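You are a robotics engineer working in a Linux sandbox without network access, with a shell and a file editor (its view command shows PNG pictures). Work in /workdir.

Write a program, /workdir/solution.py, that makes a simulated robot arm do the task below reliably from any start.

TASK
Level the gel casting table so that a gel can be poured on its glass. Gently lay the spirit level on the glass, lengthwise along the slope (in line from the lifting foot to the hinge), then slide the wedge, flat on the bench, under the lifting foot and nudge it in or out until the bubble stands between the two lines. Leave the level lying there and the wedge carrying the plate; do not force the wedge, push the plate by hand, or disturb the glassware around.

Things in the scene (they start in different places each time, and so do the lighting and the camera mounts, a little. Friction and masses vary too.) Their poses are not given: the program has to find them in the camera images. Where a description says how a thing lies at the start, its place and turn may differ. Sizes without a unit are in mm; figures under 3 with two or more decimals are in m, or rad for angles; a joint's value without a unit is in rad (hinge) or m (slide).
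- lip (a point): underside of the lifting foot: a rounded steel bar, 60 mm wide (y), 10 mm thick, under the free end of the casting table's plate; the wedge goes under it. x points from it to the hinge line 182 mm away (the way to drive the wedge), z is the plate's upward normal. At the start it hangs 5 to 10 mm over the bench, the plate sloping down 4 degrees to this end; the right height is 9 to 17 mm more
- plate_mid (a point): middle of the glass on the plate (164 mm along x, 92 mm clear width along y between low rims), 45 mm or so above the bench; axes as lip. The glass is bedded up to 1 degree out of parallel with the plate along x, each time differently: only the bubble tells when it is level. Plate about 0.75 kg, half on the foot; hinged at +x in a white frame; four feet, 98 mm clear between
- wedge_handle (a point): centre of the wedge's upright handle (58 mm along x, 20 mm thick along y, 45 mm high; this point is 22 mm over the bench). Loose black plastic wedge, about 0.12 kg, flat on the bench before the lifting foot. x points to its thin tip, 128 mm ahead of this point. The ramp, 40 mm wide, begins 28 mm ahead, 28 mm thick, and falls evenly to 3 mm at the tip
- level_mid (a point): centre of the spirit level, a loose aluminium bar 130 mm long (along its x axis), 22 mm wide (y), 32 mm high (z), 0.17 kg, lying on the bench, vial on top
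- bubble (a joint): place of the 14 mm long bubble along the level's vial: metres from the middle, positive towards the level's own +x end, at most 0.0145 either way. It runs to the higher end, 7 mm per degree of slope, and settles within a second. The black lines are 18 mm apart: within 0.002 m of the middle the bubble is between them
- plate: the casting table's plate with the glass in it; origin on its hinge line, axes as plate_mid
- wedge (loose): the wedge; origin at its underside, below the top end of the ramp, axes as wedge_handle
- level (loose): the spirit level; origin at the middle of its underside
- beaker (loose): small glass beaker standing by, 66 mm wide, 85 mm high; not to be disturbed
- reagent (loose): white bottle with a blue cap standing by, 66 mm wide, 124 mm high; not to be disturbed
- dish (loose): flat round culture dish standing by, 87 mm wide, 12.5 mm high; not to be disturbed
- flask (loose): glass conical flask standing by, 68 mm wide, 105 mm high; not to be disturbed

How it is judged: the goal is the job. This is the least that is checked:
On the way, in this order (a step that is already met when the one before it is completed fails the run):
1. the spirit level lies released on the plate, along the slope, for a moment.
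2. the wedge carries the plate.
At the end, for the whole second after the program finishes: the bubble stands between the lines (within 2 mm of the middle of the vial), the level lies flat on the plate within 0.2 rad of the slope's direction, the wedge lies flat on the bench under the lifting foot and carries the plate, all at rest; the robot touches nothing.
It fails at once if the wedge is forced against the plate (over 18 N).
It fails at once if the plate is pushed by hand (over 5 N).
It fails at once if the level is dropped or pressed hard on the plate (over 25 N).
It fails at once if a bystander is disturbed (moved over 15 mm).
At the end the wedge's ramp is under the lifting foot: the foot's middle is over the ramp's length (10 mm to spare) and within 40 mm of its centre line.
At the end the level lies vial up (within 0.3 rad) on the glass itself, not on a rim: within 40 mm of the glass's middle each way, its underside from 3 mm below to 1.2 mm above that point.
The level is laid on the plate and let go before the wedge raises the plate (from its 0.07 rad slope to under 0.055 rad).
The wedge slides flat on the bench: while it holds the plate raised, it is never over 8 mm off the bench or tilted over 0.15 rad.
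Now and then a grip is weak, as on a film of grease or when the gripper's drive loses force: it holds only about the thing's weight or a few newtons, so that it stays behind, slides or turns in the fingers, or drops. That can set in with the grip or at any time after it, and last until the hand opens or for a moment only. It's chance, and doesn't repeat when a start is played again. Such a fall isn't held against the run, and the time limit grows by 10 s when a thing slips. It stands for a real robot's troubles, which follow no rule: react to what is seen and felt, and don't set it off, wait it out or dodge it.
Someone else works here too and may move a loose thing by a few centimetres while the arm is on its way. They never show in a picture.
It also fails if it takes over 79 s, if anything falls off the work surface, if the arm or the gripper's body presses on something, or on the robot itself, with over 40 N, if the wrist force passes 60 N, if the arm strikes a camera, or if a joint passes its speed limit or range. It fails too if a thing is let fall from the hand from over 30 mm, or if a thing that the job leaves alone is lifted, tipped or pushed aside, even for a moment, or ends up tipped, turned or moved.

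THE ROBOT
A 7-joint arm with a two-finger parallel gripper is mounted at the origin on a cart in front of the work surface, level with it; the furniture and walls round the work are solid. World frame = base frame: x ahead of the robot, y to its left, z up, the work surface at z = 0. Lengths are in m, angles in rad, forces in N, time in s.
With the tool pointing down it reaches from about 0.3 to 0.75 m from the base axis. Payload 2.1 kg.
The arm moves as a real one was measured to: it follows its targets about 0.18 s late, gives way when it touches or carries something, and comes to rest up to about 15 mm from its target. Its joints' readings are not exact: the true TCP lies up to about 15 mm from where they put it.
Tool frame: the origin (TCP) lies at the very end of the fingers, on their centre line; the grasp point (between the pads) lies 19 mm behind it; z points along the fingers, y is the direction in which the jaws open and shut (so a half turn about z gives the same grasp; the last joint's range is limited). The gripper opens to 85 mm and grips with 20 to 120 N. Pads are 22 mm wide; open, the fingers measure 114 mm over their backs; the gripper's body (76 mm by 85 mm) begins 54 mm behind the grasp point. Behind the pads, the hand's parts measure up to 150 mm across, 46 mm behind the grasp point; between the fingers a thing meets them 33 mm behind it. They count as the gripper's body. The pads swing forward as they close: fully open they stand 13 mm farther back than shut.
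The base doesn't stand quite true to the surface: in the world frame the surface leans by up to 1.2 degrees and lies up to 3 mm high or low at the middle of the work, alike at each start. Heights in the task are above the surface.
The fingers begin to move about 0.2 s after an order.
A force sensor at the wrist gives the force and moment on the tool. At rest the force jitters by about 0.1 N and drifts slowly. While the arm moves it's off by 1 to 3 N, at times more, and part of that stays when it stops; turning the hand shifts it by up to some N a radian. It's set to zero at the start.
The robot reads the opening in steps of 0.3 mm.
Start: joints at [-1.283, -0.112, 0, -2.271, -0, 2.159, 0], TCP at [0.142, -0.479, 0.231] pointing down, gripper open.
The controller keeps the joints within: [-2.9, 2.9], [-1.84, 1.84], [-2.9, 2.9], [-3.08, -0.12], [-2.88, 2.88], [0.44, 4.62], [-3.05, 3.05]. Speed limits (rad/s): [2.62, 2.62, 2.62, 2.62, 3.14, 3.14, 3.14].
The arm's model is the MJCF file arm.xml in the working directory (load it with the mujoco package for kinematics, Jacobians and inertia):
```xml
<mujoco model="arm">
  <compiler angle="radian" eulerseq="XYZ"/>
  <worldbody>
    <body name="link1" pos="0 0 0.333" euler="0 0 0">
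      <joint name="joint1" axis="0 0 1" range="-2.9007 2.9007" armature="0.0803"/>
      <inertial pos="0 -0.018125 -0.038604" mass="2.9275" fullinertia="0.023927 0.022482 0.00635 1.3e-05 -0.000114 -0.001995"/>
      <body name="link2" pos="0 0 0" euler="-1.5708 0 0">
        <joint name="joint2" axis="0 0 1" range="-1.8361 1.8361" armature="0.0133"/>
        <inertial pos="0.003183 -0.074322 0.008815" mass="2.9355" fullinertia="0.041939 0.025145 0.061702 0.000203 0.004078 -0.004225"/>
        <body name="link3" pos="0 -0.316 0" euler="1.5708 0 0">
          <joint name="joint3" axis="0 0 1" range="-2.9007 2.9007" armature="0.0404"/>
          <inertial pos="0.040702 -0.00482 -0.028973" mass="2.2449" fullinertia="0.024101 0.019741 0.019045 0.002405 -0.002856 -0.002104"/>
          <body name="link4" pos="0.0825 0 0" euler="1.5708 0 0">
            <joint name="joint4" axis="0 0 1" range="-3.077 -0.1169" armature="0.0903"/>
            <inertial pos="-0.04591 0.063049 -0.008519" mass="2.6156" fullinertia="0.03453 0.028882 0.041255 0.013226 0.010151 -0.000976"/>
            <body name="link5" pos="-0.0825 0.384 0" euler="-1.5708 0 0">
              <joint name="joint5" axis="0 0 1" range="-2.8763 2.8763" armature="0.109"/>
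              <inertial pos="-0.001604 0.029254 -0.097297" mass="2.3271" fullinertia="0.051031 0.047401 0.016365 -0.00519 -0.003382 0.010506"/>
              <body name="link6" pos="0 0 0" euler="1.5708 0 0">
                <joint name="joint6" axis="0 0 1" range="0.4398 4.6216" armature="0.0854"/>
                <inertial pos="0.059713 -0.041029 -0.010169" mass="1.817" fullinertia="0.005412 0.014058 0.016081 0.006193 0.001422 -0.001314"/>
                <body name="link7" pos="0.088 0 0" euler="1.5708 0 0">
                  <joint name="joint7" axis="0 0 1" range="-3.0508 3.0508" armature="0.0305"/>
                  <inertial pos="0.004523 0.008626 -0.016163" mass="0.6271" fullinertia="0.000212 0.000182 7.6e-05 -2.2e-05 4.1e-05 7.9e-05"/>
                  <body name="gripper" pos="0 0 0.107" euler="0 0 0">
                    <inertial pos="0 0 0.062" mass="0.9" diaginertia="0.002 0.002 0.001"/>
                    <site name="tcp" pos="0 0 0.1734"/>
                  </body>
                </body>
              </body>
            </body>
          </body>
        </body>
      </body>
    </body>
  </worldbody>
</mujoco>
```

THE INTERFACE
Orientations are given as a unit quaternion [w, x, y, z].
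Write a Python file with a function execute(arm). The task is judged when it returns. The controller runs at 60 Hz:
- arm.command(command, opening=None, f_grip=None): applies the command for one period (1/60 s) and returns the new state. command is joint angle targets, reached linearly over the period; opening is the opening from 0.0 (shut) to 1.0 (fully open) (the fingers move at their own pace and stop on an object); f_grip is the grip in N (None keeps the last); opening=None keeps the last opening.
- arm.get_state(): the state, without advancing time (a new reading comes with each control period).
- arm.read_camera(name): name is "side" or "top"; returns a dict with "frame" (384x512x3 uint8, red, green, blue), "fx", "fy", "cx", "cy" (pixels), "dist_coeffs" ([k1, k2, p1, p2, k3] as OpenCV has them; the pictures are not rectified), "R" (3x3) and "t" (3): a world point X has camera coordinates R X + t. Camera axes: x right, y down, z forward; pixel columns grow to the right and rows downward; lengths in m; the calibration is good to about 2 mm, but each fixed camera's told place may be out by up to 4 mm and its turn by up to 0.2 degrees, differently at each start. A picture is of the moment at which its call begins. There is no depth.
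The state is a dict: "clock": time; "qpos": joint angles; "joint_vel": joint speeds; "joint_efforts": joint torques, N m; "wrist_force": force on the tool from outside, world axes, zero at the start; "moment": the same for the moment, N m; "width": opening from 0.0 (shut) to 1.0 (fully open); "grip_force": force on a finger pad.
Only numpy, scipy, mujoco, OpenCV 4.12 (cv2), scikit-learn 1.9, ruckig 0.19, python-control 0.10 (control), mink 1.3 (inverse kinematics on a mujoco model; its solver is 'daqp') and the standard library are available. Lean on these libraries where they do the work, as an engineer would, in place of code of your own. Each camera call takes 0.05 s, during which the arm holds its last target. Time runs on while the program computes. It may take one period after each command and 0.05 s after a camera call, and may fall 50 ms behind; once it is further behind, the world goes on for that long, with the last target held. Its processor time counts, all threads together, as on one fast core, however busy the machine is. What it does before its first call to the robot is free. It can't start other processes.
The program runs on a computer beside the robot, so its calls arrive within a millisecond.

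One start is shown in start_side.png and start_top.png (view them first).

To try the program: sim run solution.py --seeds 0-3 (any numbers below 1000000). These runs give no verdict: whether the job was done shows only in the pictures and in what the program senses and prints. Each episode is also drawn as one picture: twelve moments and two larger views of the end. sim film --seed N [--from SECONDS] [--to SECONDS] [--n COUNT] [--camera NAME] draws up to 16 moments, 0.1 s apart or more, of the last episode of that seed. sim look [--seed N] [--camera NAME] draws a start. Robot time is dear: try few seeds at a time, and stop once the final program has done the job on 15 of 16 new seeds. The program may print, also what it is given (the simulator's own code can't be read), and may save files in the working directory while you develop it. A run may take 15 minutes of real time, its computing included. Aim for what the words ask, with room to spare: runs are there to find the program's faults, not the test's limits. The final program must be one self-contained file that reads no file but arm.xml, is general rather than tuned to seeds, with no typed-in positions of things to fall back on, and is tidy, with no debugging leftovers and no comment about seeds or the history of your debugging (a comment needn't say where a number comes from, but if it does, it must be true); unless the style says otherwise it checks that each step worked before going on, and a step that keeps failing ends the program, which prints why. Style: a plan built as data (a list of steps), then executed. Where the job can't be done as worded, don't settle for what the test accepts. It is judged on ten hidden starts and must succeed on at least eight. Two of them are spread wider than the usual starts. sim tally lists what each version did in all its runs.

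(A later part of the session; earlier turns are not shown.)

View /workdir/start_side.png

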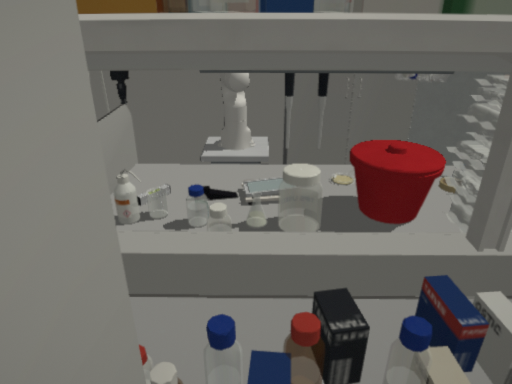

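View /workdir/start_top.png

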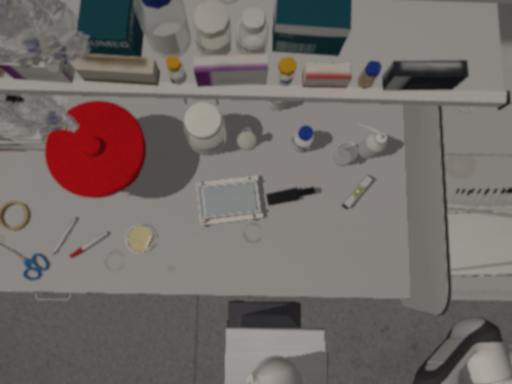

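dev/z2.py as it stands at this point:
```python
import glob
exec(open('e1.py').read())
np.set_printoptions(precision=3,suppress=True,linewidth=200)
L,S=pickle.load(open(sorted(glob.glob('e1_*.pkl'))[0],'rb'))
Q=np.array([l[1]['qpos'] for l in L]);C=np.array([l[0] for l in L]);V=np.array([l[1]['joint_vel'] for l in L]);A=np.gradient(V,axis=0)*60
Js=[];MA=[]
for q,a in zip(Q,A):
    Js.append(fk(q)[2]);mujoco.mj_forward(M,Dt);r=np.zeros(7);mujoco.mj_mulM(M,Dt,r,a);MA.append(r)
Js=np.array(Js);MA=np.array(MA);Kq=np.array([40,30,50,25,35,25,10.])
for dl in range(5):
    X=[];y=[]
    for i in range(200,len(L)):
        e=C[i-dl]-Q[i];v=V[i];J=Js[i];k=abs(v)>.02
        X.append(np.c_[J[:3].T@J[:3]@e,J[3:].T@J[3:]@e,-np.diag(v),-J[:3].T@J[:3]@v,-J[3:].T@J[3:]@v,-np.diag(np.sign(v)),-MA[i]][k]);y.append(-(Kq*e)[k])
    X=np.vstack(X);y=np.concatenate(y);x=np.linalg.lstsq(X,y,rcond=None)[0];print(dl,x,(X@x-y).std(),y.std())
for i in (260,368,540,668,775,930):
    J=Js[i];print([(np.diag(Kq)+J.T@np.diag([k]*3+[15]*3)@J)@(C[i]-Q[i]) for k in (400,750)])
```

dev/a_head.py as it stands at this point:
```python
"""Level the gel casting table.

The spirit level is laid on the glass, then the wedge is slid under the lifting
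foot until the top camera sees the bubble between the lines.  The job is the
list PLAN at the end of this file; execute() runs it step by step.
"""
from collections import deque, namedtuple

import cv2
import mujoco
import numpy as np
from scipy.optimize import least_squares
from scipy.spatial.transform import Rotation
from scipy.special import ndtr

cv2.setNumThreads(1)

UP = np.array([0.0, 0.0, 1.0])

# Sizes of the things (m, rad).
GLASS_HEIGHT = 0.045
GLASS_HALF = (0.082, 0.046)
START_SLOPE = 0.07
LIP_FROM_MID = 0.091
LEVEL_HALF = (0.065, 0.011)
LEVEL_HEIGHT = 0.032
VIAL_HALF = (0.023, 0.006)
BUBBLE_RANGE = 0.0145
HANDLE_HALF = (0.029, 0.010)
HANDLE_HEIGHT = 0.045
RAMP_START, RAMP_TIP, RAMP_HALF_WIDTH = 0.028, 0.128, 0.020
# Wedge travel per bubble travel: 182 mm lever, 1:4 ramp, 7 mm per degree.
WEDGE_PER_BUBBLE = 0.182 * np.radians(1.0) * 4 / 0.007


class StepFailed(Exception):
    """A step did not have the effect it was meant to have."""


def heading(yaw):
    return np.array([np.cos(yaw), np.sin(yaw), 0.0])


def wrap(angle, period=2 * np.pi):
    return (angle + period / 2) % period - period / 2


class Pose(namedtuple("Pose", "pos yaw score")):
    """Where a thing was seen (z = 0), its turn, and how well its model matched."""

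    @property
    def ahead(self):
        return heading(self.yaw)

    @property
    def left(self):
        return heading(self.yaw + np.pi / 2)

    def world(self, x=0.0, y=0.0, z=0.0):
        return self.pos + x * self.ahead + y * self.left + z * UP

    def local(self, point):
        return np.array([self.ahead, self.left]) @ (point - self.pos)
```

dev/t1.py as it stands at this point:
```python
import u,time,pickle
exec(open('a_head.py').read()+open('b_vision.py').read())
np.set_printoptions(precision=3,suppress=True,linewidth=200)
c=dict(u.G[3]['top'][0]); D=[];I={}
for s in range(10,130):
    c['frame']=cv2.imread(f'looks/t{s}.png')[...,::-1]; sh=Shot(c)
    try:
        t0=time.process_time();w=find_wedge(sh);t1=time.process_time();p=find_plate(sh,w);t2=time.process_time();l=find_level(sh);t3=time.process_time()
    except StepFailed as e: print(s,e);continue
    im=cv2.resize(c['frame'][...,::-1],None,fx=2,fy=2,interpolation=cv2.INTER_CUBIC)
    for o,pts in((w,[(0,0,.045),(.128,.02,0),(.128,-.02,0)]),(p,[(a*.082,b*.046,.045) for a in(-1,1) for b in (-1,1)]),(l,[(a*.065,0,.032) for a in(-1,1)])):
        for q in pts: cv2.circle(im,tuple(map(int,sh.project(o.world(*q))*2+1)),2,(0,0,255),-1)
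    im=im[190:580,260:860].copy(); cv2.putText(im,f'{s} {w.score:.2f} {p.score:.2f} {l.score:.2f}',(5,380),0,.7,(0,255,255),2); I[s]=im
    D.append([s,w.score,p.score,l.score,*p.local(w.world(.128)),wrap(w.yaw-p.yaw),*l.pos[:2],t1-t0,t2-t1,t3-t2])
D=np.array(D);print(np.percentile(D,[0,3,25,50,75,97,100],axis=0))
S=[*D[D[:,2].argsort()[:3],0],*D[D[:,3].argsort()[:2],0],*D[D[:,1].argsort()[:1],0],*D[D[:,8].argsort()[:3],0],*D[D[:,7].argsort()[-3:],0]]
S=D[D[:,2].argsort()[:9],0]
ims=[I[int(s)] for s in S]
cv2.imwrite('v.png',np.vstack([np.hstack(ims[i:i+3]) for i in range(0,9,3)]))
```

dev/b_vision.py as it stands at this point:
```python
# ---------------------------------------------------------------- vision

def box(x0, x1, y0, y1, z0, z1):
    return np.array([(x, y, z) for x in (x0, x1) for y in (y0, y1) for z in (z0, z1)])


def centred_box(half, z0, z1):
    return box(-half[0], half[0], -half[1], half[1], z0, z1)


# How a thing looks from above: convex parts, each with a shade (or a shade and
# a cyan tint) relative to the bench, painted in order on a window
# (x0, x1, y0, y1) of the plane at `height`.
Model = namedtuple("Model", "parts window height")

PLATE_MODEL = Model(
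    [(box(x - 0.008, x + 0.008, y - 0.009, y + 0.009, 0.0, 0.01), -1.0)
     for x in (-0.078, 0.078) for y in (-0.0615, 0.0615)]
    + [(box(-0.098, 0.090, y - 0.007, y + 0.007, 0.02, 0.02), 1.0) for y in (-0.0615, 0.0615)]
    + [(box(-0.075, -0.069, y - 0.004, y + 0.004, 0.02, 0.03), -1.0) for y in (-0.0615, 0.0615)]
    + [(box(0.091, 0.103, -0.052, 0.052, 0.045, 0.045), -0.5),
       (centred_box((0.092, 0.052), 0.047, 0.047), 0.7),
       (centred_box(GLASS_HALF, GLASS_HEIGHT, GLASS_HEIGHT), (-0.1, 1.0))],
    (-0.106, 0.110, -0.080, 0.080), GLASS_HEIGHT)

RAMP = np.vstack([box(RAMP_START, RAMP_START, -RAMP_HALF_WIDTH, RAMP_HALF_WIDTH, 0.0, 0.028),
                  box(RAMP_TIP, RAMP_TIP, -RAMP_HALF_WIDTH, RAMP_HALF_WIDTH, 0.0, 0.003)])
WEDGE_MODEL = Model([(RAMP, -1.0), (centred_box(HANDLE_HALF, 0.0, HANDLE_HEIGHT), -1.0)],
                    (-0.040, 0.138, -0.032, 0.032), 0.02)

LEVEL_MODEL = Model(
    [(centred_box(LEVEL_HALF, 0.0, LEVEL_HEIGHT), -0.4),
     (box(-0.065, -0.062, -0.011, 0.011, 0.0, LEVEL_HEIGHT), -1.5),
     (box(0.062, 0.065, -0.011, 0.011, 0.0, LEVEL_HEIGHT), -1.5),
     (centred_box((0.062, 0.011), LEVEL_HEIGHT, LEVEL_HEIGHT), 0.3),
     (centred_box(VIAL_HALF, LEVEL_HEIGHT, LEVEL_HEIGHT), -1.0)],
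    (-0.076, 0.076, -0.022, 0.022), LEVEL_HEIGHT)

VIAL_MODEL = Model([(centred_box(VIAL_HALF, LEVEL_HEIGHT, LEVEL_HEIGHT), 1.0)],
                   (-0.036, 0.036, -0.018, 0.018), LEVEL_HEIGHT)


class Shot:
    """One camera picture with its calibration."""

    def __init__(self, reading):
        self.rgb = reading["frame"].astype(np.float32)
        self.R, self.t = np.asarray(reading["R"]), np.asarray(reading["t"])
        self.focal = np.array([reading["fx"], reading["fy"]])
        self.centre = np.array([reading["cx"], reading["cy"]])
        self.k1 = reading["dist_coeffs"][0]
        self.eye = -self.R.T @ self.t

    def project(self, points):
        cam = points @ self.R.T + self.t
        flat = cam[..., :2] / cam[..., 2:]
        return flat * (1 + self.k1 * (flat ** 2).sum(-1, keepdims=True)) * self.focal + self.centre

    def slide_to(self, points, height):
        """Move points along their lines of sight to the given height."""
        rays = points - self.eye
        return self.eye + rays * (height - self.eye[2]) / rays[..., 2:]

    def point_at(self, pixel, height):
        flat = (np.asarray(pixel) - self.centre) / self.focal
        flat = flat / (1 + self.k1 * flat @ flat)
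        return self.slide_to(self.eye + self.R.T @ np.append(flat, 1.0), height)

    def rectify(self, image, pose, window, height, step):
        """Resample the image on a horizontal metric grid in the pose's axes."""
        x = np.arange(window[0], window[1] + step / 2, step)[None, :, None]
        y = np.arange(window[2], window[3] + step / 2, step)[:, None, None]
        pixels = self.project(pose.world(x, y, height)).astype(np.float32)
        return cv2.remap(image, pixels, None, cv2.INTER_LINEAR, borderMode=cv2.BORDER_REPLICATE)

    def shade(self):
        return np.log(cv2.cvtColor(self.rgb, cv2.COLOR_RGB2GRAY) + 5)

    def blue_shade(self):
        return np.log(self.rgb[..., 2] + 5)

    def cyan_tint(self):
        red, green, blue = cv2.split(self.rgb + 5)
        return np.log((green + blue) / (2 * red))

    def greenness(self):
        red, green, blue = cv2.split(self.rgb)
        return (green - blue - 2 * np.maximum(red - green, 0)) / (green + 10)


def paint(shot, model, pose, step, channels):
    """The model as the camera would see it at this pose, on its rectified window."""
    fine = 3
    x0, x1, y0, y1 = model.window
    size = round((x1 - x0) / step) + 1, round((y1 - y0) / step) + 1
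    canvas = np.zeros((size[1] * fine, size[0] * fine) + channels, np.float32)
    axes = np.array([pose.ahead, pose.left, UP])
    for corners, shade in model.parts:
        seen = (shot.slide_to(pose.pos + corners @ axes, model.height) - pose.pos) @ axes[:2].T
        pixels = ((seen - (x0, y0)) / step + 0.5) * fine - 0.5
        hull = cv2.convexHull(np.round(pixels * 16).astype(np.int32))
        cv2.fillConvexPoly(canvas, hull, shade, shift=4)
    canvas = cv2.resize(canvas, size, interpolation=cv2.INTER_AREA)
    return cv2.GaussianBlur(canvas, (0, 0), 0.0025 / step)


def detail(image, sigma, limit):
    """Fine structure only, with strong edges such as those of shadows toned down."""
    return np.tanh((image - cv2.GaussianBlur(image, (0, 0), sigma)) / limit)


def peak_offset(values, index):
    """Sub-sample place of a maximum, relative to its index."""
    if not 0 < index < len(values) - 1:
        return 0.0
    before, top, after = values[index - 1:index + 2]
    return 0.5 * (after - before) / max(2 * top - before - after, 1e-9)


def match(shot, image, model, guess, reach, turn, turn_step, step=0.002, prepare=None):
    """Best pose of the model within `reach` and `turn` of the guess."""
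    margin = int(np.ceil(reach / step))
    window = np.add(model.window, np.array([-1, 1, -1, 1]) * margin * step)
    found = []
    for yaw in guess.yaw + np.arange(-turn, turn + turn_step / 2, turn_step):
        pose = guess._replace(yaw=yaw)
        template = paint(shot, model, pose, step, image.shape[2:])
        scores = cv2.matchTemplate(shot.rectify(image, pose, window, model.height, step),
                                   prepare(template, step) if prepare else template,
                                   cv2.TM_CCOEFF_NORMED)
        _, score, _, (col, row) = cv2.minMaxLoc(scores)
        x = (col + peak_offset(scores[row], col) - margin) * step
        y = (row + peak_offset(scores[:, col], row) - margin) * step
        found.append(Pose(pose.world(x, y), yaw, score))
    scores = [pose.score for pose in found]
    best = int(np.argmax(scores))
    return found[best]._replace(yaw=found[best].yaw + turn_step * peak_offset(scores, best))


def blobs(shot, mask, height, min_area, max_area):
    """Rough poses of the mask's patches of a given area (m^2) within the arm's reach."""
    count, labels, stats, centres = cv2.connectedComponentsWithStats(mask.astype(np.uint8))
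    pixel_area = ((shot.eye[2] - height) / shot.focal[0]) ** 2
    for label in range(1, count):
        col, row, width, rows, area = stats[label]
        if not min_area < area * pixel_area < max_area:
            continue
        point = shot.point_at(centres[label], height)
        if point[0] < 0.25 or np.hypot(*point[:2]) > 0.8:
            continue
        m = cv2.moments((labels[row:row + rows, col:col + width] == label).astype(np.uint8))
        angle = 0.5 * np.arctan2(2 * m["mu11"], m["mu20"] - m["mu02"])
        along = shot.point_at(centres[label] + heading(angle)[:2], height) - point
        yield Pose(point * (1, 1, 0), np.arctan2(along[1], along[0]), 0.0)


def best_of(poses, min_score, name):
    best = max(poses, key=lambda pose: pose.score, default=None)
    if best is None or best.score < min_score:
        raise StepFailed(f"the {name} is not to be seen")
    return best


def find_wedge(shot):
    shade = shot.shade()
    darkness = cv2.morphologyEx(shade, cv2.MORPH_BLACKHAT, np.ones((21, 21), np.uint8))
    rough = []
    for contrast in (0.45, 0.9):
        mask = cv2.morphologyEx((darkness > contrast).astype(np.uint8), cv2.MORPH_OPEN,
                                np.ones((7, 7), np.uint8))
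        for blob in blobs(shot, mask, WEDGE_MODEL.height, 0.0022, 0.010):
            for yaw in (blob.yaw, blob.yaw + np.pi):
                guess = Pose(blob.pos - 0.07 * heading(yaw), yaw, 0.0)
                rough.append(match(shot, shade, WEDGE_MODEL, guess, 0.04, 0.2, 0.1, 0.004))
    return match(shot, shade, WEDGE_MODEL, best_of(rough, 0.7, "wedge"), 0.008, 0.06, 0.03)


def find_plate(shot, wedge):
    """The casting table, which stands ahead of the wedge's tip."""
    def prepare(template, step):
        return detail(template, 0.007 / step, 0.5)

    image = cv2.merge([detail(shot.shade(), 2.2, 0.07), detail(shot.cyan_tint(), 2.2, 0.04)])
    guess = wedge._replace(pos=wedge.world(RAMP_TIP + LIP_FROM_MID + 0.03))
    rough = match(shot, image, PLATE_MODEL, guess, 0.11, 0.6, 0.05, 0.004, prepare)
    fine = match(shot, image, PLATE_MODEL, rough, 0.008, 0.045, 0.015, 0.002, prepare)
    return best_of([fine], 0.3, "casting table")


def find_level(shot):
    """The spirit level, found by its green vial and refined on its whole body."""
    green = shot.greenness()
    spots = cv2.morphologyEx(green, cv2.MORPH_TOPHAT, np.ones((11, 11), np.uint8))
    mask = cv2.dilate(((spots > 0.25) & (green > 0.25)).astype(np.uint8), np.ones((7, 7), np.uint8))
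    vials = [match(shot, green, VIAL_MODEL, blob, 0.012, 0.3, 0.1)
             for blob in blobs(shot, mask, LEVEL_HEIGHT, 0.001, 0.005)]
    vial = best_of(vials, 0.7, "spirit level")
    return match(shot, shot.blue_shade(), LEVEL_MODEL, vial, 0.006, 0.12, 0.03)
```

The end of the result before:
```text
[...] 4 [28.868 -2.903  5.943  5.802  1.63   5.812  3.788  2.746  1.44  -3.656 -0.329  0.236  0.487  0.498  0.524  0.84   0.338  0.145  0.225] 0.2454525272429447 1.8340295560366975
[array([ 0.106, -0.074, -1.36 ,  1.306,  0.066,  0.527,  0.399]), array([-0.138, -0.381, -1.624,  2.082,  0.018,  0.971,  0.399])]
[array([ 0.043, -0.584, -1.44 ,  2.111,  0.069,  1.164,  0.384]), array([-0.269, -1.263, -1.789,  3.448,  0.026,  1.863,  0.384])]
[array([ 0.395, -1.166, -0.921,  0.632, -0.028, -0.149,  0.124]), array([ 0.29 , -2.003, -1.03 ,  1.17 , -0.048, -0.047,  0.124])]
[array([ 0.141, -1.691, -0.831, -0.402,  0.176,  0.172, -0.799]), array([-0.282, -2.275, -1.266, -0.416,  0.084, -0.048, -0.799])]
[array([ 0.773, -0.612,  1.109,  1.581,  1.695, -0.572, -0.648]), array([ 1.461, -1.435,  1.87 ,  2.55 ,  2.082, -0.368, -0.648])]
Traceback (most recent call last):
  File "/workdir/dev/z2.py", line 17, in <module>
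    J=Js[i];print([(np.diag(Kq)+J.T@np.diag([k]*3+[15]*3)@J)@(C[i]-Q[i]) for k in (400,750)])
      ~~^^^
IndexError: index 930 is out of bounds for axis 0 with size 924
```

```bash
cd /workdir/dev; cat > z2.py <<'E'
import glob
exec(open('e1.py').read())
import matplotlib; matplotlib.use('Agg'); import matplotlib.pyplot as plt
L,S=pickle.load(open(sorted(glob.glob('e1_*.pkl'))[0],'rb'))
Q=np.array([l[1]['qpos'] for l in L]);C=np.array([l[0] for l in L]);V=np.array([l[1]['joint_vel'] for l in L])
f,ax=plt.subplots(2,4,figsize=(18,8))
for j in range(7):
    a=ax.flat[j];i0=190 if j==6 else 0;e=(C-Q)[i0:,j];v=V[i0:,j];a.plot(v,e,'.-');a.grid();k=abs(v)>.01
    print(j,np.linalg.lstsq(np.c_[v,np.sign(v),np.gradient(v)*60,v*0+1][k],e[k],rcond=None)[0].round(3))
plt.tight_layout();plt.savefig('v.png',dpi=80)
E
python3 z2.py
```

View /workdir/dev/v.png

```text
0 [0.17  0.012 0.013 0.004]
1 [ 0.192  0.022  0.021 -0.007]
2 [ 0.049 -0.001  0.03  -0.015]
3 [ 0.227  0.021  0.019 -0.006]
4 [0.175 0.023 0.01  0.001]
5 [ 0.166  0.017  0.016 -0.001]
6 [ 0.218  0.017  0.01  -0.019]
```

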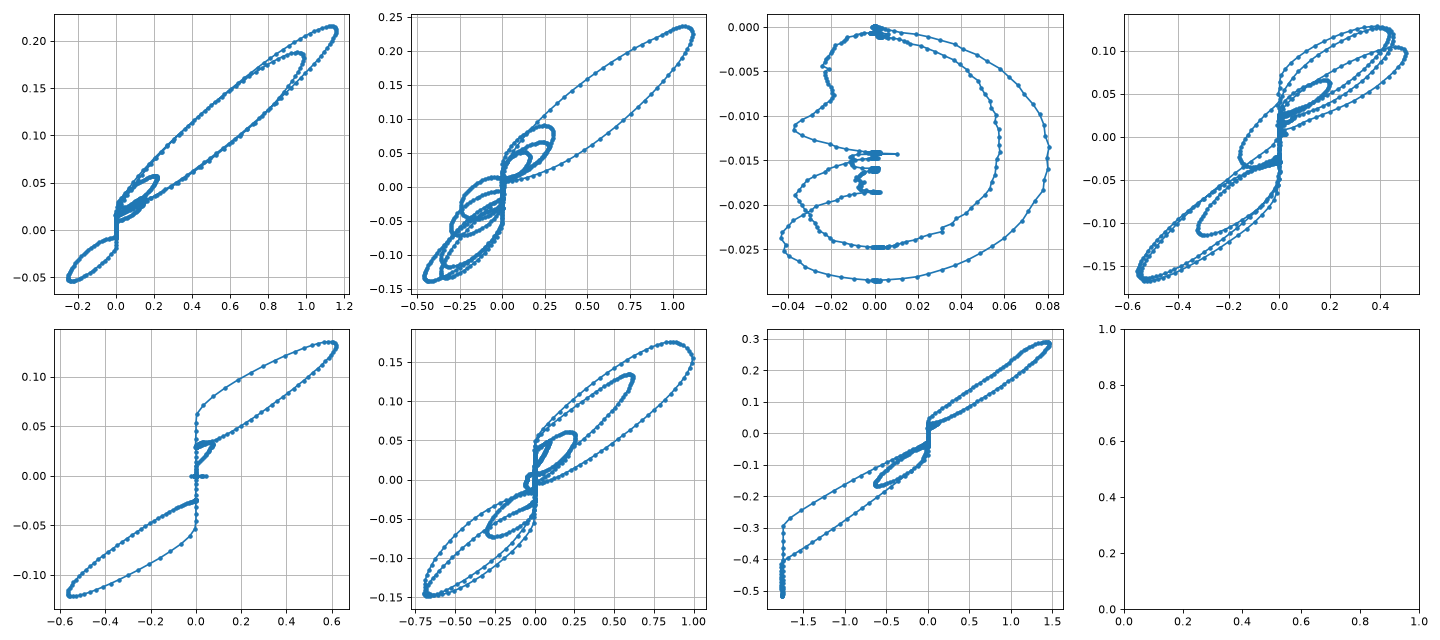

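```bash
cd /workdir/dev; cat > c_more.py <<'E'
def find_held_level(shot, origin, yaw, pitch):
    """The level in the hand, by its raised end, which sticks out from under the arm."""
    turn = Rotation.from_euler("y", -pitch)
    parts = [(turn.apply(corners) + origin[2] * UP, shade) for corners, shade in LEVEL_MODEL.parts]
    model = Model(parts, (0.002, 0.074, -0.022, 0.022), origin[2] + LEVEL_HEIGHT)
    guess = Pose(origin * (1, 1, 0), yaw, 0.0)
    return best_of([match(shot, shot.blue_shade(), model, guess, 0.036, 0.0, 0.03)],
                   0.5, "level in the hand")


def find_ramp(shot, guess):
    """The wedge while the hand hides its handle."""
    model = WEDGE_MODEL._replace(window=(0.060, 0.134, -0.032, 0.032))
    return best_of([match(shot, shot.shade(), model, guess, 0.05, 0.28, 0.04)], 0.7, "wedge's ramp")


def read_bubble(shot, level):
    """Bubble's place towards the +x end of `level`, from a model fitted to the raw pixels."""
    col, row = np.round(shot.project(level.world(z=LEVEL_ON_PLATE))).astype(int)
    cols, rows = np.mgrid[col - 14:col + 15, row - 14:row + 15].reshape(2, -1)
    x, y = 1000 * level.local(shot.point_at(np.c_[cols, rows], LEVEL_ON_PLATE)).T
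    near = (abs(x) < 38) & (abs(y) < 9)
    x, y, seen = x[near], y[near], shot.rgb[rows[near], cols[near]]
    seen = seen / seen.mean()

    def band(u, half):
        return ndtr((u + half) / 3.2) - ndtr((u - half) / 3.2)

    def fit(params):
        x0, y0, skew, bubble = params
        u, v = x - x0, y - y0 - skew * x
        shapes = np.c_[band(u, 22.2) * band(v, 5.6), band(u - bubble, 6.0) * band(v, 3.0),
                       band(abs(u) - 9.3, 0.6) * band(v, 5.6), band(u, 25.0) * band(v, 11.0),
                       ndtr((v - 11) / 3.2), ndtr((-v - 11) / 3.2), np.ones_like(u)]
        colours = np.linalg.lstsq(shapes, seen, rcond=None)[0]
        return (shapes @ colours - seen).ravel(), colours

    starts = [(0.0, 0.0, 0.0, bubble) for bubble in np.linspace(-15, 15, 11)]
    start = max(starts, key=lambda params: fit(params)[1][1, 2])
    params = least_squares(lambda p: fit(p)[0], start, method="lm", xtol=1e-3, max_nfev=80).x
    return params[3] / 1000


# ---------------------------------------------------------------- motion

def hand_rotation(yaw, lean=(0.0, 0.0, 0.0)):
    """Fingers down and jaws across `yaw`, the wrist then leant along `lean` by its length."""
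    down = Rotation.from_matrix(np.array([heading(yaw), heading(yaw - np.pi / 2), -UP]).T)
    return Rotation.from_rotvec(np.cross(UP, lean)) * down


class Hand:
    """Cartesian control of the arm, making up for its lag and its joints' friction."""

    RATE = 60
    FULL_OPENING = 0.085
    LEAD = 0.08           # s of the lag that is fed forward
    DELAY = 7             # periods of the lag that are left
    TRIM_GAIN = 2.5       # 1/s, integral action on the joint errors
    DEAD_BAND = np.array([0.011, 0.017, 0.0, 0.019, 0.021, 0.016, 0.020])
    MAX_JOINT_SPEED = 1.7

    def __init__(self, arm):
        self.model = mujoco.MjModel.from_xml_path("arm.xml")
        self.data = mujoco.MjData(self.model)
        self.arm = arm
        self.state = arm.get_state()
        self.q_goal = self.state["qpos"].copy()
        self.goal, self.rotation, _ = self.kinematics(self.q_goal)
        self.past_goals = deque([self.q_goal] * self.DELAY, self.DELAY)
        self.forces = deque([self.state["wrist_force"]], 4)
        self.trim = np.zeros(7)
        self.drag = np.zeros(7)
        self.opening, self.grip = self.FULL_OPENING, 60.0
        self.carrying = False

    def kinematics(self, q):
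        self.data.qpos[:] = q
        mujoco.mj_kinematics(self.model, self.data)
        mujoco.mj_comPos(self.model, self.data)
        site, jacobian = self.data.site("tcp"), np.zeros((6, 7))
        mujoco.mj_jacSite(self.model, self.data, jacobian[:3], jacobian[3:], site.id)
        return site.xpos.copy(), Rotation.from_matrix(site.xmat.reshape(3, 3)), jacobian

    def solve(self, pos, rotation):
        """Joint angles for a nearby tool pose; joint 3 is left alone to keep the elbow up."""
        q = self.q_goal
        low, high = (self.model.jnt_range + (0.08, -0.08)).T
        for _ in range(2):
            at, turned, jacobian = self.kinematics(q)
            jacobian[:, 2] = 0.0
            error = np.r_[pos - at, (rotation * turned.inv()).as_rotvec()]
            change = jacobian.T @ np.linalg.solve(jacobian @ jacobian.T + 1e-4 * np.eye(6), error)
            q = np.clip(q + change, low, high)
        return q

    @property
    def clock(self):
        return self.state["clock"]

    @property
    def pos(self):
        return self.kinematics(self.state["qpos"])[0]

    @property
    def force(self):
        return np.mean(self.forces, axis=0)

    @property
    def width(self):
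        return self.state["width"] * self.FULL_OPENING

    def tip_drop(self, width):
        """How far the pads' lowest corner is below the TCP at this opening."""
        set_back = 0.013 * (max(width, 0.0) / self.FULL_OPENING) ** 2.5
        return abs(self.rotation.as_matrix()[2]) @ (0.011, width / 2 + 0.006, -set_back)

    def tick(self, pos=None, rotation=None):
        """One control period, towards the given pose or holding the last command."""
        change = np.zeros(7)
        if pos is not None:
            self.goal = pos
            self.rotation = self.rotation if rotation is None else rotation
            change = self.solve(pos, self.rotation) - self.q_goal
            change /= max(1.0, abs(change).max() * self.RATE / self.MAX_JOINT_SPEED)
            error = np.clip(self.past_goals[0] - self.state["qpos"], -0.02, 0.02)
            self.trim = np.clip(self.trim + self.TRIM_GAIN * error / self.RATE, -0.06, 0.06)
        self.q_goal = self.q_goal + change
        self.past_goals.append(self.q_goal)
        self.drag += (np.sign(change) - self.drag) * np.minimum(abs(change) / 0.0015, 0.3)
        command = self.q_goal + self.LEAD * self.RATE * change + self.DEAD_BAND * self.drag + self.trim
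        command = np.clip(command, *(self.model.jnt_range + (0.03, -0.03)).T)
        self.state = self.arm.command(command, self.opening / self.FULL_OPENING, self.grip)
        self.forces.append(self.state["wrist_force"])
        if self.carrying and self.width < 0.012:
            self.carrying = False
            raise StepFailed("the level slipped out of the fingers")

    def wait(self, seconds):
        for _ in range(round(seconds * self.RATE)):
            self.tick()

    def look(self):
        self.past_goals.extend([self.q_goal] * 3)
        return Shot(self.arm.read_camera("top"))

    def move(self, pos, rotation=None, speed=0.25, via=None, max_rise=None):
        """Move smoothly, bending towards `via`; fail if pushed up by more than `max_rise`."""
        start, turned, free = self.goal, self.rotation, self.force[2]
        via = (start + pos) / 2 if via is None else via
        turn = np.zeros(3) if rotation is None else (rotation * turned.inv()).as_rotvec()
        length = np.linalg.norm(via - start) + np.linalg.norm(pos - via)
        seconds = max(length / speed, 2.2 * np.sqrt(length), np.linalg.norm(turn) / 0.9, 0.3)
        for t in np.linspace(0, 1, round(seconds * self.RATE) + 1)[1:]:
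            s = t ** 3 * (10 - 15 * t + 6 * t * t)
            self.tick((1 - s) ** 2 * start + 2 * s * (1 - s) * via + s * s * pos,
                      Rotation.from_rotvec(s * turn) * turned)
            if max_rise and self.force[2] - free > max_rise:
                raise StepFailed("the hand met something on its way down")

    def settle(self, tolerance=0.002, timeout=0.8):
        """Let the arm catch up with its goal."""
        for count in range(round(timeout * self.RATE)):
            self.tick(self.goal)
            if count >= self.DELAY and np.linalg.norm(self.pos - self.goal) < tolerance:
                break

    def lower_to_touch(self, floor, speed, threshold=4.0):
        """Go down until something bears the hand; a force that fades at rest was only noise."""
        self.wait(0.1)
        free = self.force[2]
        while self.goal[2] > floor:
            self.tick(self.goal - UP * speed / self.RATE)
            if self.force[2] - free > threshold:
                self.wait(0.15)
                if self.force[2] - free > 0.6 * threshold:
                    return
        raise StepFailed("nothing was felt under the hand")

    def set_jaws(self, opening, grip=None):
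        """Move the fingers and wait until they have stopped."""
        self.opening, self.grip = opening, grip or self.grip
        self.wait(0.3)
        for _ in range(15):
            before = self.width
            self.wait(0.1)
            if abs(self.width - before) < 0.0005:
                break


E
cat > d_job.py <<'E'
# ---------------------------------------------------------------- the job

class Job:
    """The steps of the job, and what has been learnt of the scene so far."""

    def __init__(self, arm):
        self.hand = Hand(arm)
        self.level = self.wedge = self.plate = None
        self.bench = 0.0               # bench height as the arm's joints tell it
        self.grip_height = 0.0         # TCP over the held level's underside
        self.offset = np.zeros(3)      # camera's place of the held thing minus the joints'
        self.handle_width = 0.0

    # Helpers

    def over_bench(self, point, height):
        return np.array([point[0], point[1], self.bench + height])

    def jaw_yaw(self, yaw):
        """Of the two ways to hold a bar, the one that keeps joint 7 in range all through."""
        return JAW_YAW_CENTRE + wrap(yaw - JAW_YAW_CENTRE, np.pi)

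    def wedge_rotation(self, wedge):
        """Lean back from the wedge's tip, so that the arm leaves ramp and vial in view."""
        sight = (wedge.pos - self.eye) @ wedge.ahead / self.eye[2]
        lean = np.clip(0.53 + sight, 0.3, 0.6)
        return hand_rotation(self.jaw_yaw(wedge.yaw), -lean * wedge.ahead)

    def straddle(self, point, rotation, thing_height, clearance):
        """Bring the open jaws down round a thing, feel for the bench and rise off it."""
        hand = self.hand
        above = self.over_bench(point, thing_height + 0.025 + hand.tip_drop(hand.opening))
        hand.move(above, rotation, via=np.append(above[:2], max(above[2], hand.goal[2])))
        hand.settle(0.003)
        hand.lower_to_touch(self.bench - 0.04, 0.045)
        touched = hand.pos[2] - hand.tip_drop(hand.width)
        if touched > self.bench + 0.02:
            raise StepFailed("a finger landed on top of something")
        self.bench = touched
        hand.move(self.over_bench(point, clearance + hand.tip_drop(0.02)))
        hand.settle()

    def free_spot(self):
        """A place on the bench behind the wedge and to the side of it."""
        side = -1 if self.wedge.pos[0] > 0.47 else 1
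        return np.array([min(self.wedge.pos[0] + 0.09 * side, 0.54), SHOW_Y, 0.0])

    # Steps

    def survey(self):
        shot = self.hand.look()
        self.eye = shot.eye
        self.wedge = find_wedge(shot)
        self.plate = find_plate(shot, self.wedge)
        self.level = find_level(shot)

    def leave_start(self):
        """Up and inwards, round the end of the side wall."""
        hand = self.hand
        hand.move(PARK, hand_rotation(self.jaw_yaw(self.level.yaw)), via=hand.goal + (-0.07, 0.08, 0.16))

    def approach_level(self):
        """Stop just short of the level and look again, as it may have been moved."""
        hand, level = self.hand, self.level
        distance = np.linalg.norm(level.pos)
        outward = level.pos / distance
        radius = max(distance - 0.11, MIN_RADIUS)
        lean = min((radius - MIN_RADIUS) / 0.28, 0.3)
        hand.opening = 0.072
        hand.move(self.over_bench(radius * outward, 0.10),
                  hand_rotation(self.jaw_yaw(level.yaw), -lean * outward))
        hand.settle(0.005)
        self.level = find_level(hand.look())

    def grasp_level(self):
        hand, level = self.hand, self.level
        lean = np.zeros(3)
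        for side in (level.left, -level.left):
            knuckle = level.pos + KNUCKLE_REACH * side
            excess = max((CLEAR_Y - knuckle[1]) * max(-side[1], 0), (knuckle[0] - CLEAR_X) * max(side[0], 0))
            lean -= side * np.clip(excess / 0.12, 0.0, 0.35)
        self.straddle(level.pos, hand_rotation(self.jaw_yaw(level.yaw), lean), LEVEL_HEIGHT, 0.007)
        hand.set_jaws(0.0, LEVEL_GRIP)
        self.grip_height = hand.pos[2] - self.bench
        if abs(hand.width - 2 * LEVEL_HALF[1]) > 0.004:
            raise StepFailed(f"the jaws closed to {hand.width * 1000:.0f} mm, not on the level's sides")
        hand.carrying = True

    def show_level(self):
        """Tip the level's end into the camera's view, to learn where it truly is."""
        hand, plate = self.hand, self.plate
        spot = self.over_bench(self.free_spot(), CARRY_HEIGHT + self.grip_height)
        raised = np.append(hand.goal[:2], spot[2])
        hand.move(raised + 0.4 * (spot - raised), via=raised)
        hand.move(spot, hand_rotation(self.jaw_yaw(plate.yaw), -SHOW_PITCH * plate.ahead))
        hand.settle()
        origin = hand.pos + hand.rotation.apply(UP * self.grip_height) - self.bench * UP
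        seen = find_held_level(hand.look(), origin, plate.yaw, SHOW_PITCH)
        self.offset = seen.pos - origin * (1, 1, 0)

    def lay_level(self):
        hand, plate = self.hand, self.plate
        rest = self.over_bench(plate.pos - self.offset, GLASS_HEIGHT + self.grip_height)
        hand.move(rest + (CARRY_HEIGHT - GLASS_HEIGHT) * UP,
                  hand_rotation(self.jaw_yaw(plate.yaw), -START_SLOPE * plate.ahead), speed=0.2)
        hand.settle()
        hand.lower_to_touch(rest[2] - 0.025, 0.02)
        hand.carrying = False
        hand.set_jaws(0.045)
        hand.move(hand.goal + 0.05 * UP)

    def approach_wedge(self):
        hand, wedge = self.hand, self.wedge
        hand.opening = 0.06
        hand.move(self.over_bench(wedge.world(-0.08), 0.10), self.wedge_rotation(wedge))
        hand.settle(0.005)

    def check_level(self):
        level = find_level(self.hand.look(), GLASS_HEIGHT)
        skew = wrap(level.yaw - self.plate.yaw, np.pi)
        self.level = level._replace(yaw=self.plate.yaw + skew)
        along, across = self.plate.local(level.pos)
        if abs(along) > 0.014 or abs(across) > 0.025 or abs(skew) > 0.12:
            raise StepFailed("the level does not lie straight within the rims")

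    def grasp_wedge(self):
        hand = self.hand
        wedge = self.wedge = find_wedge(hand.look())
        self.offset = wedge.left * (self.offset @ wedge.left)
        self.straddle(wedge.world(WEDGE_GRIP_X) - self.offset, self.wedge_rotation(wedge), HANDLE_HEIGHT, 0.007)
        hand.set_jaws(0.0, WEDGE_GRIP)
        self.handle_width = hand.width
        if abs(hand.width - 2 * HANDLE_HALF[1]) > 0.004:
            raise StepFailed(f"the jaws closed to {hand.width * 1000:.0f} mm, not on the wedge's handle")

    def aim_wedge(self):
        """Slide the wedge onto the plate's centre line, its tip just short of the foot."""
        hand, plate = self.hand, self.plate
        tip = min(plate.local(self.wedge.world(RAMP_TIP))[0], -LIP_FROM_MID - 0.02)
        aim = plate._replace(pos=plate.world(tip - RAMP_TIP))
        hand.move(aim.world(WEDGE_GRIP_X, z=hand.goal[2] + 0.001) - self.offset, self.wedge_rotation(aim), speed=0.05)
        hand.settle()
        hand.set_jaws(self.handle_width + GUIDE_PLAY)
        self.wedge = find_ramp(hand.look(), aim)
        if abs(plate.local(self.wedge.world(RAMP_TIP))[1]) > 0.015 or abs(wrap(self.wedge.yaw - plate.yaw)) > 0.12:
            raise StepFailed("the wedge did not follow the hand")

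    def push_wedge(self):
        hand, plate = self.hand, self.plate
        limit = plate.world(-LIP_FROM_MID - 0.005) @ plate.ahead
        free = hand.force
        times, places, targets = [], [], deque(maxlen=8)
        while True:
            times.append(hand.clock)
            places.append(hand.pos @ plate.ahead)
            bubble = read_bubble(hand.look(), self.level)
            if bubble > 0.006:
                targets.clear()
            targets.append(np.interp(times[-1] - BUBBLE_LAG, times, places) + WEDGE_PER_BUBBLE * bubble)
            for _ in range(9):
                remaining = np.mean(targets) - hand.pos @ plate.ahead
                if remaining < 0.0003:
                    return
                hand.tick(hand.goal + plate.ahead * np.clip(0.9 * remaining, 0.004, 0.025) / hand.RATE)
                if (free - hand.force) @ plate.ahead > MAX_PUSH:
                    raise StepFailed("the wedge will not go in without force")
                if hand.goal @ plate.ahead > limit:
                    raise StepFailed("the wedge is right in and the bubble has not come")

    def let_go(self):
        hand = self.hand
        hand.set_jaws(0.05)
        hand.move(hand.goal + 0.07 * UP - 0.05 * self.plate.ahead)
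        hand.wait(0.3)
        print("bubble", read_bubble(hand.look(), self.level))


PLAN = [Job.survey, Job.leave_start, Job.approach_level, Job.grasp_level, Job.show_level, Job.lay_level,
        Job.approach_wedge, Job.check_level, Job.grasp_wedge, Job.aim_wedge, Job.push_wedge, Job.let_go]


def execute(arm):
    job = Job(arm)
    for step in PLAN:
        getattr(job, step.__name__)()
E
cat > log_tail.py <<'E'

# ---- development logging
import pickle as _pk, traceback as _tb
_LOG={'st':[],'im':[],'ev':[],'bub':[]}; _J=[]
np.set_printoptions(precision=4,suppress=True,linewidth=200)
class _Arm:
    def __init__(s,a): s.a=a
    def get_state(s): return s.a.get_state()
    def command(s,q,o=None,f=None):
        st=s.a.command(q,o,f); _LOG['st'].append((q,o,st,_J[0].hand.goal if _J else None)); return st
    def read_camera(s,n):
        st=s.a.get_state(); c=s.a.read_camera(n); _LOG['im'].append((st,c)); return c
def _wrap(n,f):
    def g(self,*a,**k):
        _J[:]=[self]; i0=len(_LOG['st'])
        try: return f(self,*a,**k)
        finally:
            h=self.hand; F=np.array([x[2]['wrist_force'] for x in _LOG['st'][max(i0-1,0):]] or [[0,0,0]])
            _LOG['ev'].append((n,h.clock,len(_LOG['im']),*[tuple(x) if x else None for x in (self.level,self.wedge,self.plate)]))
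            ex=''
            if self.plate and self.level:
              if n in('survey','approach_level'): ex=f'level {self.level.pos[:2]} {self.level.yaw:.2f} s{self.level.score:.2f}'+(f' plate {self.plate.pos[:2]} {self.plate.yaw:.2f}' if n=='survey' else '')
              if n in('grasp_level','grasp_wedge'): ex=f'bench {self.bench:.4f} gh {self.grip_height:.4f}'
              if n=='show_level': ex=f'off {self.offset[:2]}'
              if n=='check_level': ex=f'{self.plate.local(self.level.pos)} {self.level.yaw-self.plate.yaw:.3f} s{self.level.score:.2f}'
              if n=='aim_wedge': ex=f'{self.plate.local(self.wedge.world(.128))} {wrap(self.wedge.yaw-self.plate.yaw):.3f} s{self.wedge.score:.2f}'
            print(f"{h.clock:5.1f} {n} w{h.width*1e3:.1f} g{h.state['grip_force']:.0f} dF{abs(F-F[0]).max(0).round(0)} {ex}")
    g.__name__=n
    return g
if hasattr(PLAN[0],'action'): PLAN[:]=[s._replace(action=_wrap(s.action.__name__,s.action)) for s in PLAN]
else:
    for _s in PLAN: setattr(Job,_s.__name__,_wrap(_s.__name__,_s))
_rb=read_bubble
def read_bubble(shot,level):
    b=_rb(shot,level); _LOG['bub'].append((len(_LOG['im'])-1,tuple(level),b)); return b
_ex=execute
def execute(arm):
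    a=_Arm(arm)
    try: _ex(a)
    except Exception: print(_tb.format_exc()[-500:])
    finally:
        try: a.read_camera('top'); a.read_camera('side')
        except BaseException: pass
        k='log_%d.pkl'%(_LOG['im'][0][1]['t'][0]*1e6); print(k); _pk.dump(_LOG,open(k,'wb'))
E
python3 - <<'E'
s=open('a_head.py').read()
s=s.replace("""

class StepFailed""","""LEVEL_ON_PLATE = GLASS_HEIGHT + LEVEL_HEIGHT
BUBBLE_LAG = 0.25

# The arm's room: glassware stands along the back of the bench and a low wall on its right.
CLEAR_X, CLEAR_Y = 0.60, -0.40
MIN_RADIUS = 0.335
KNUCKLE_REACH = 0.075
PARK = np.array([0.23, -0.25, 0.20])
JAW_YAW_CENTRE = -1.4

# How the things are handled.
CARRY_HEIGHT = 0.072
SHOW_Y, SHOW_PITCH = -0.17, 0.45
LEVEL_GRIP, WEDGE_GRIP = 60.0, 40.0
WEDGE_GRIP_X = -0.003
GUIDE_PLAY = 0.002
MAX_PUSH = 13.0


class StepFailed""",1).replace("np.array([self.ahead, self.left]) @ (point - self.pos)","(point - self.pos) @ np.array([self.ahead, self.left]).T")
open('a_head.py','w').write(s)
s=open('b_vision.py').read()
s=s.replace("""        flat = flat / (1 + self.k1 * flat @ flat)
        return self.slide_to(self.eye + self.R.T @ np.append(flat, 1.0), height)""","""        flat = flat / (1 + self.k1 * (flat ** 2).sum(-1, keepdims=True))
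        return self.slide_to(self.eye + flat @ self.R[:2] + self.R[2], height)""")
s=s.replace('def find_level(shot):\n    """The spirit level, found','def raised(model, height):\n    return Model([(corners + height * UP, shade) for corners, shade in model.parts],\n                 model.window, model.height + height)\n\n\ndef find_level(shot, base=0.0):\n    """The level lying at height `base`, found')
s=s.replace("green, VIAL_MODEL,","green, raised(VIAL_MODEL, base),").replace("mask, LEVEL_HEIGHT, 0.001","mask, base + LEVEL_HEIGHT, 0.001").replace("shot.blue_shade(), LEVEL_MODEL, vial","shot.blue_shade(), raised(LEVEL_MODEL, base), vial")
open('b_vision.py','w').write(s)
E
cat > run.sh <<'E'
#!/bin/bash
cd /workdir; cat solution.py dev/log_tail.py > dev/logged.py
sim run dev/logged.py --seeds $1 | tee dev/last.txt
awk '/^seed [0-9]+:/{s=$2;sub(":","",s)} /log_[0-9]+.pkl/{system("mv "$1" dev/s"s".pkl")}' dev/last.txt
E
chmod +x run.sh; cat a_head.py b_vision.py c_more.py d_job.py > ../solution.py; ./run.sh 0,2
```

```text
seed 0: ran (40.15 s, 0.13 s of it while the program computed)
  peaks (forces smoothed over 0.04 s; joint_speed as a share of its limit): {'wrist_N': 12.8, 'joint_speed': 0.55}
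  printed:
      0.0 survey w85.1 g0 dF[0 0 0] level [ 0.5339 -0.2664] -3.07 s0.84 plate [0.4343 0.2506] 1.82
      2.0 leave_start w85.1 g0 dF[10.  5.  2.] 
      3.9 approach_level w71.9 g0 dF[5. 2. 3.] level [ 0.535  -0.2659] -3.08 s0.76
      8.9 grasp_level w20.6 g61 dF[ 9.  5. 30.] bench 0.0127 gh 0.0091
     11.5 show_level w20.6 g61 dF[10.  5.  5.] off [0.0037 0.0046]
     17.6 lay_level w45.1 g0 dF[3. 3. 4.] 
     19.7 approach_wedge w60.1 g0 dF[5. 4. 3.] 
     19.7 check_level w60.1 g0 dF[0. 0. 0.] [-0.003   0.0071] 0.008 s0.86
     25.1 grasp_wedge w19.6 g41 dF[ 4.  4. 21.] bench 0.0059 gh 0.0091
     26.6 aim_wedge w21.7 g0 dF[2. 2. 3.] [-0.1284 -0.0039] -0.048 s0.95
     37.0 push_wedge w21.7 g2 dF[2. 6. 3.] 
    bubble -0.0013249489963592762
     38.6 let_go w50.0 g0 dF[4. 7. 6.] 
    log_110396.pkl
seed 2: ran (41.1 s)
  peaks (forces smoothed over 0.04 s; joint_speed as a share of its limit): {'wrist_N': 12.39, 'joint_speed': 0.57}; upsets: ['level was moved 19 mm at 2.8 s']
  printed:
      0.0 survey w85.1 g0 dF[0 0 0] level [ 0.546  -0.2441] -2.93 s0.68 plate [0.4973 0.3179] 1.77
      2.0 leave_start w85.1 g0 dF[4. 3. 3.] 
      3.9 approach_level w71.9 g0 dF[3. 3. 3.] level [ 0.5626 -0.2534] -2.93 s0.68
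      8.6 grasp_level w20.6 g61 dF[10.  7. 21.] bench 0.0128 gh 0.0088
     11.9 show_level w20.6 g61 dF[3. 2. 5.] off [0.0035 0.0046]
     18.3 lay_level w45.1 g0 dF[3. 3. 7.] 
     20.4 approach_wedge w60.1 g0 dF[4. 4. 5.] 
     20.4 check_level w60.1 g0 dF[0. 0. 0.] [-0.0022  0.0087] -0.001 s0.77
     25.9 grasp_wedge w19.6 g41 dF[ 5.  4. 17.] bench 0.0049 gh 0.0088
     27.4 aim_wedge w21.7 g0 dF[1. 1. 2.] [-0.1297 -0.0031] -0.020 s0.98
     38.1 push_wedge w21.7 g3 dF[2. 7. 2.] 
    bubble -0.00182285853805606
     39.6 let_go w50.0 g0 dF[3. 7. 3.] 
    log_117642.pkl
seed 0 drawn, picture: /workdir/pics/film_8_0.png
seed 2 drawn, picture: /workdir/pics/film_8_2.png
2 run
```

View /workdir/pics/film_8_0.png

```bash
cd /workdir/dev; cat > pl.py <<'E'
import sys,pickle
exec(open('../solution.py').read())
import matplotlib; matplotlib.use('Agg'); import matplotlib.pyplot as plt
class A:
    def get_state(s): return dict(qpos=np.zeros(7),wrist_force=np.zeros(3),clock=0)
H=Hand(A());seeds=sys.argv[1:]
f,ax=plt.subplots(len(seeds),5,figsize=(24,4.5*len(seeds)),squeeze=False,width_ratios=[2,2,1,1,1])
for s,a in zip(seeds,ax):
    L=pickle.load(open(f's{s}.pkl','rb'));t=np.array([x[2]['clock'] for x in L['st']]);P=np.array([H.kinematics(x[2]['qpos'])[0] for x in L['st']]);G=np.array([x[3] for x in L['st']])
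    Gd=np.array([np.interp(t-.117,t,g) for g in G.T]).T
    a[0].plot(t,(P-Gd)*1e3);a[0].plot(t,P[:,2]*100,'k');a[0].set_ylim(-15,15);a[1].plot(t,[x[2]['wrist_force'] for x in L['st']]);a[1].plot(t,[(x[2]['width']*8.5,x[2]['grip_force']/10) for x in L['st']])
    for e in L['ev']: a[0].axvline(e[1],c='.7');a[1].axvline(e[1],c='.7')
    pl=Pose(*L['ev'][-1][4])
    if L['bub']:
        X=np.array([(L['im'][i][0]['clock'],H.kinematics(L['im'][i][0]['qpos'])[0]@pl.ahead*1e3,np.ravel(b)[0]*1e3) for i,l,b in L['bub']])
        a[2].plot(X[:,1],X[:,2],'.-');a[2].grid();m=X[:,1].max();a[2].plot([m-26,m],[26/1.815,0]);a[2].set_xlim(m-45,m+2);a[3].plot(X[:,0],m-X[:,1],'.-');a[3].plot(X[:,0],X[:,2],'.-');a[3].set_ylim(-3,30);a[3].grid()
        ims=[(lambda sh:sh.rectify(sh.rgb,Pose(*l),(-.075,.075,-.013,.013),.08,.001))(Shot(L['im'][i][1])) for i,l,b in L['bub'][::-1][:36:2][::-1]]
        a[4].imshow(np.vstack(ims)/np.max(ims))
plt.tight_layout();plt.savefig('v.png',dpi=80)
E
python3 pl.py 0 2
```

View /workdir/dev/v.png

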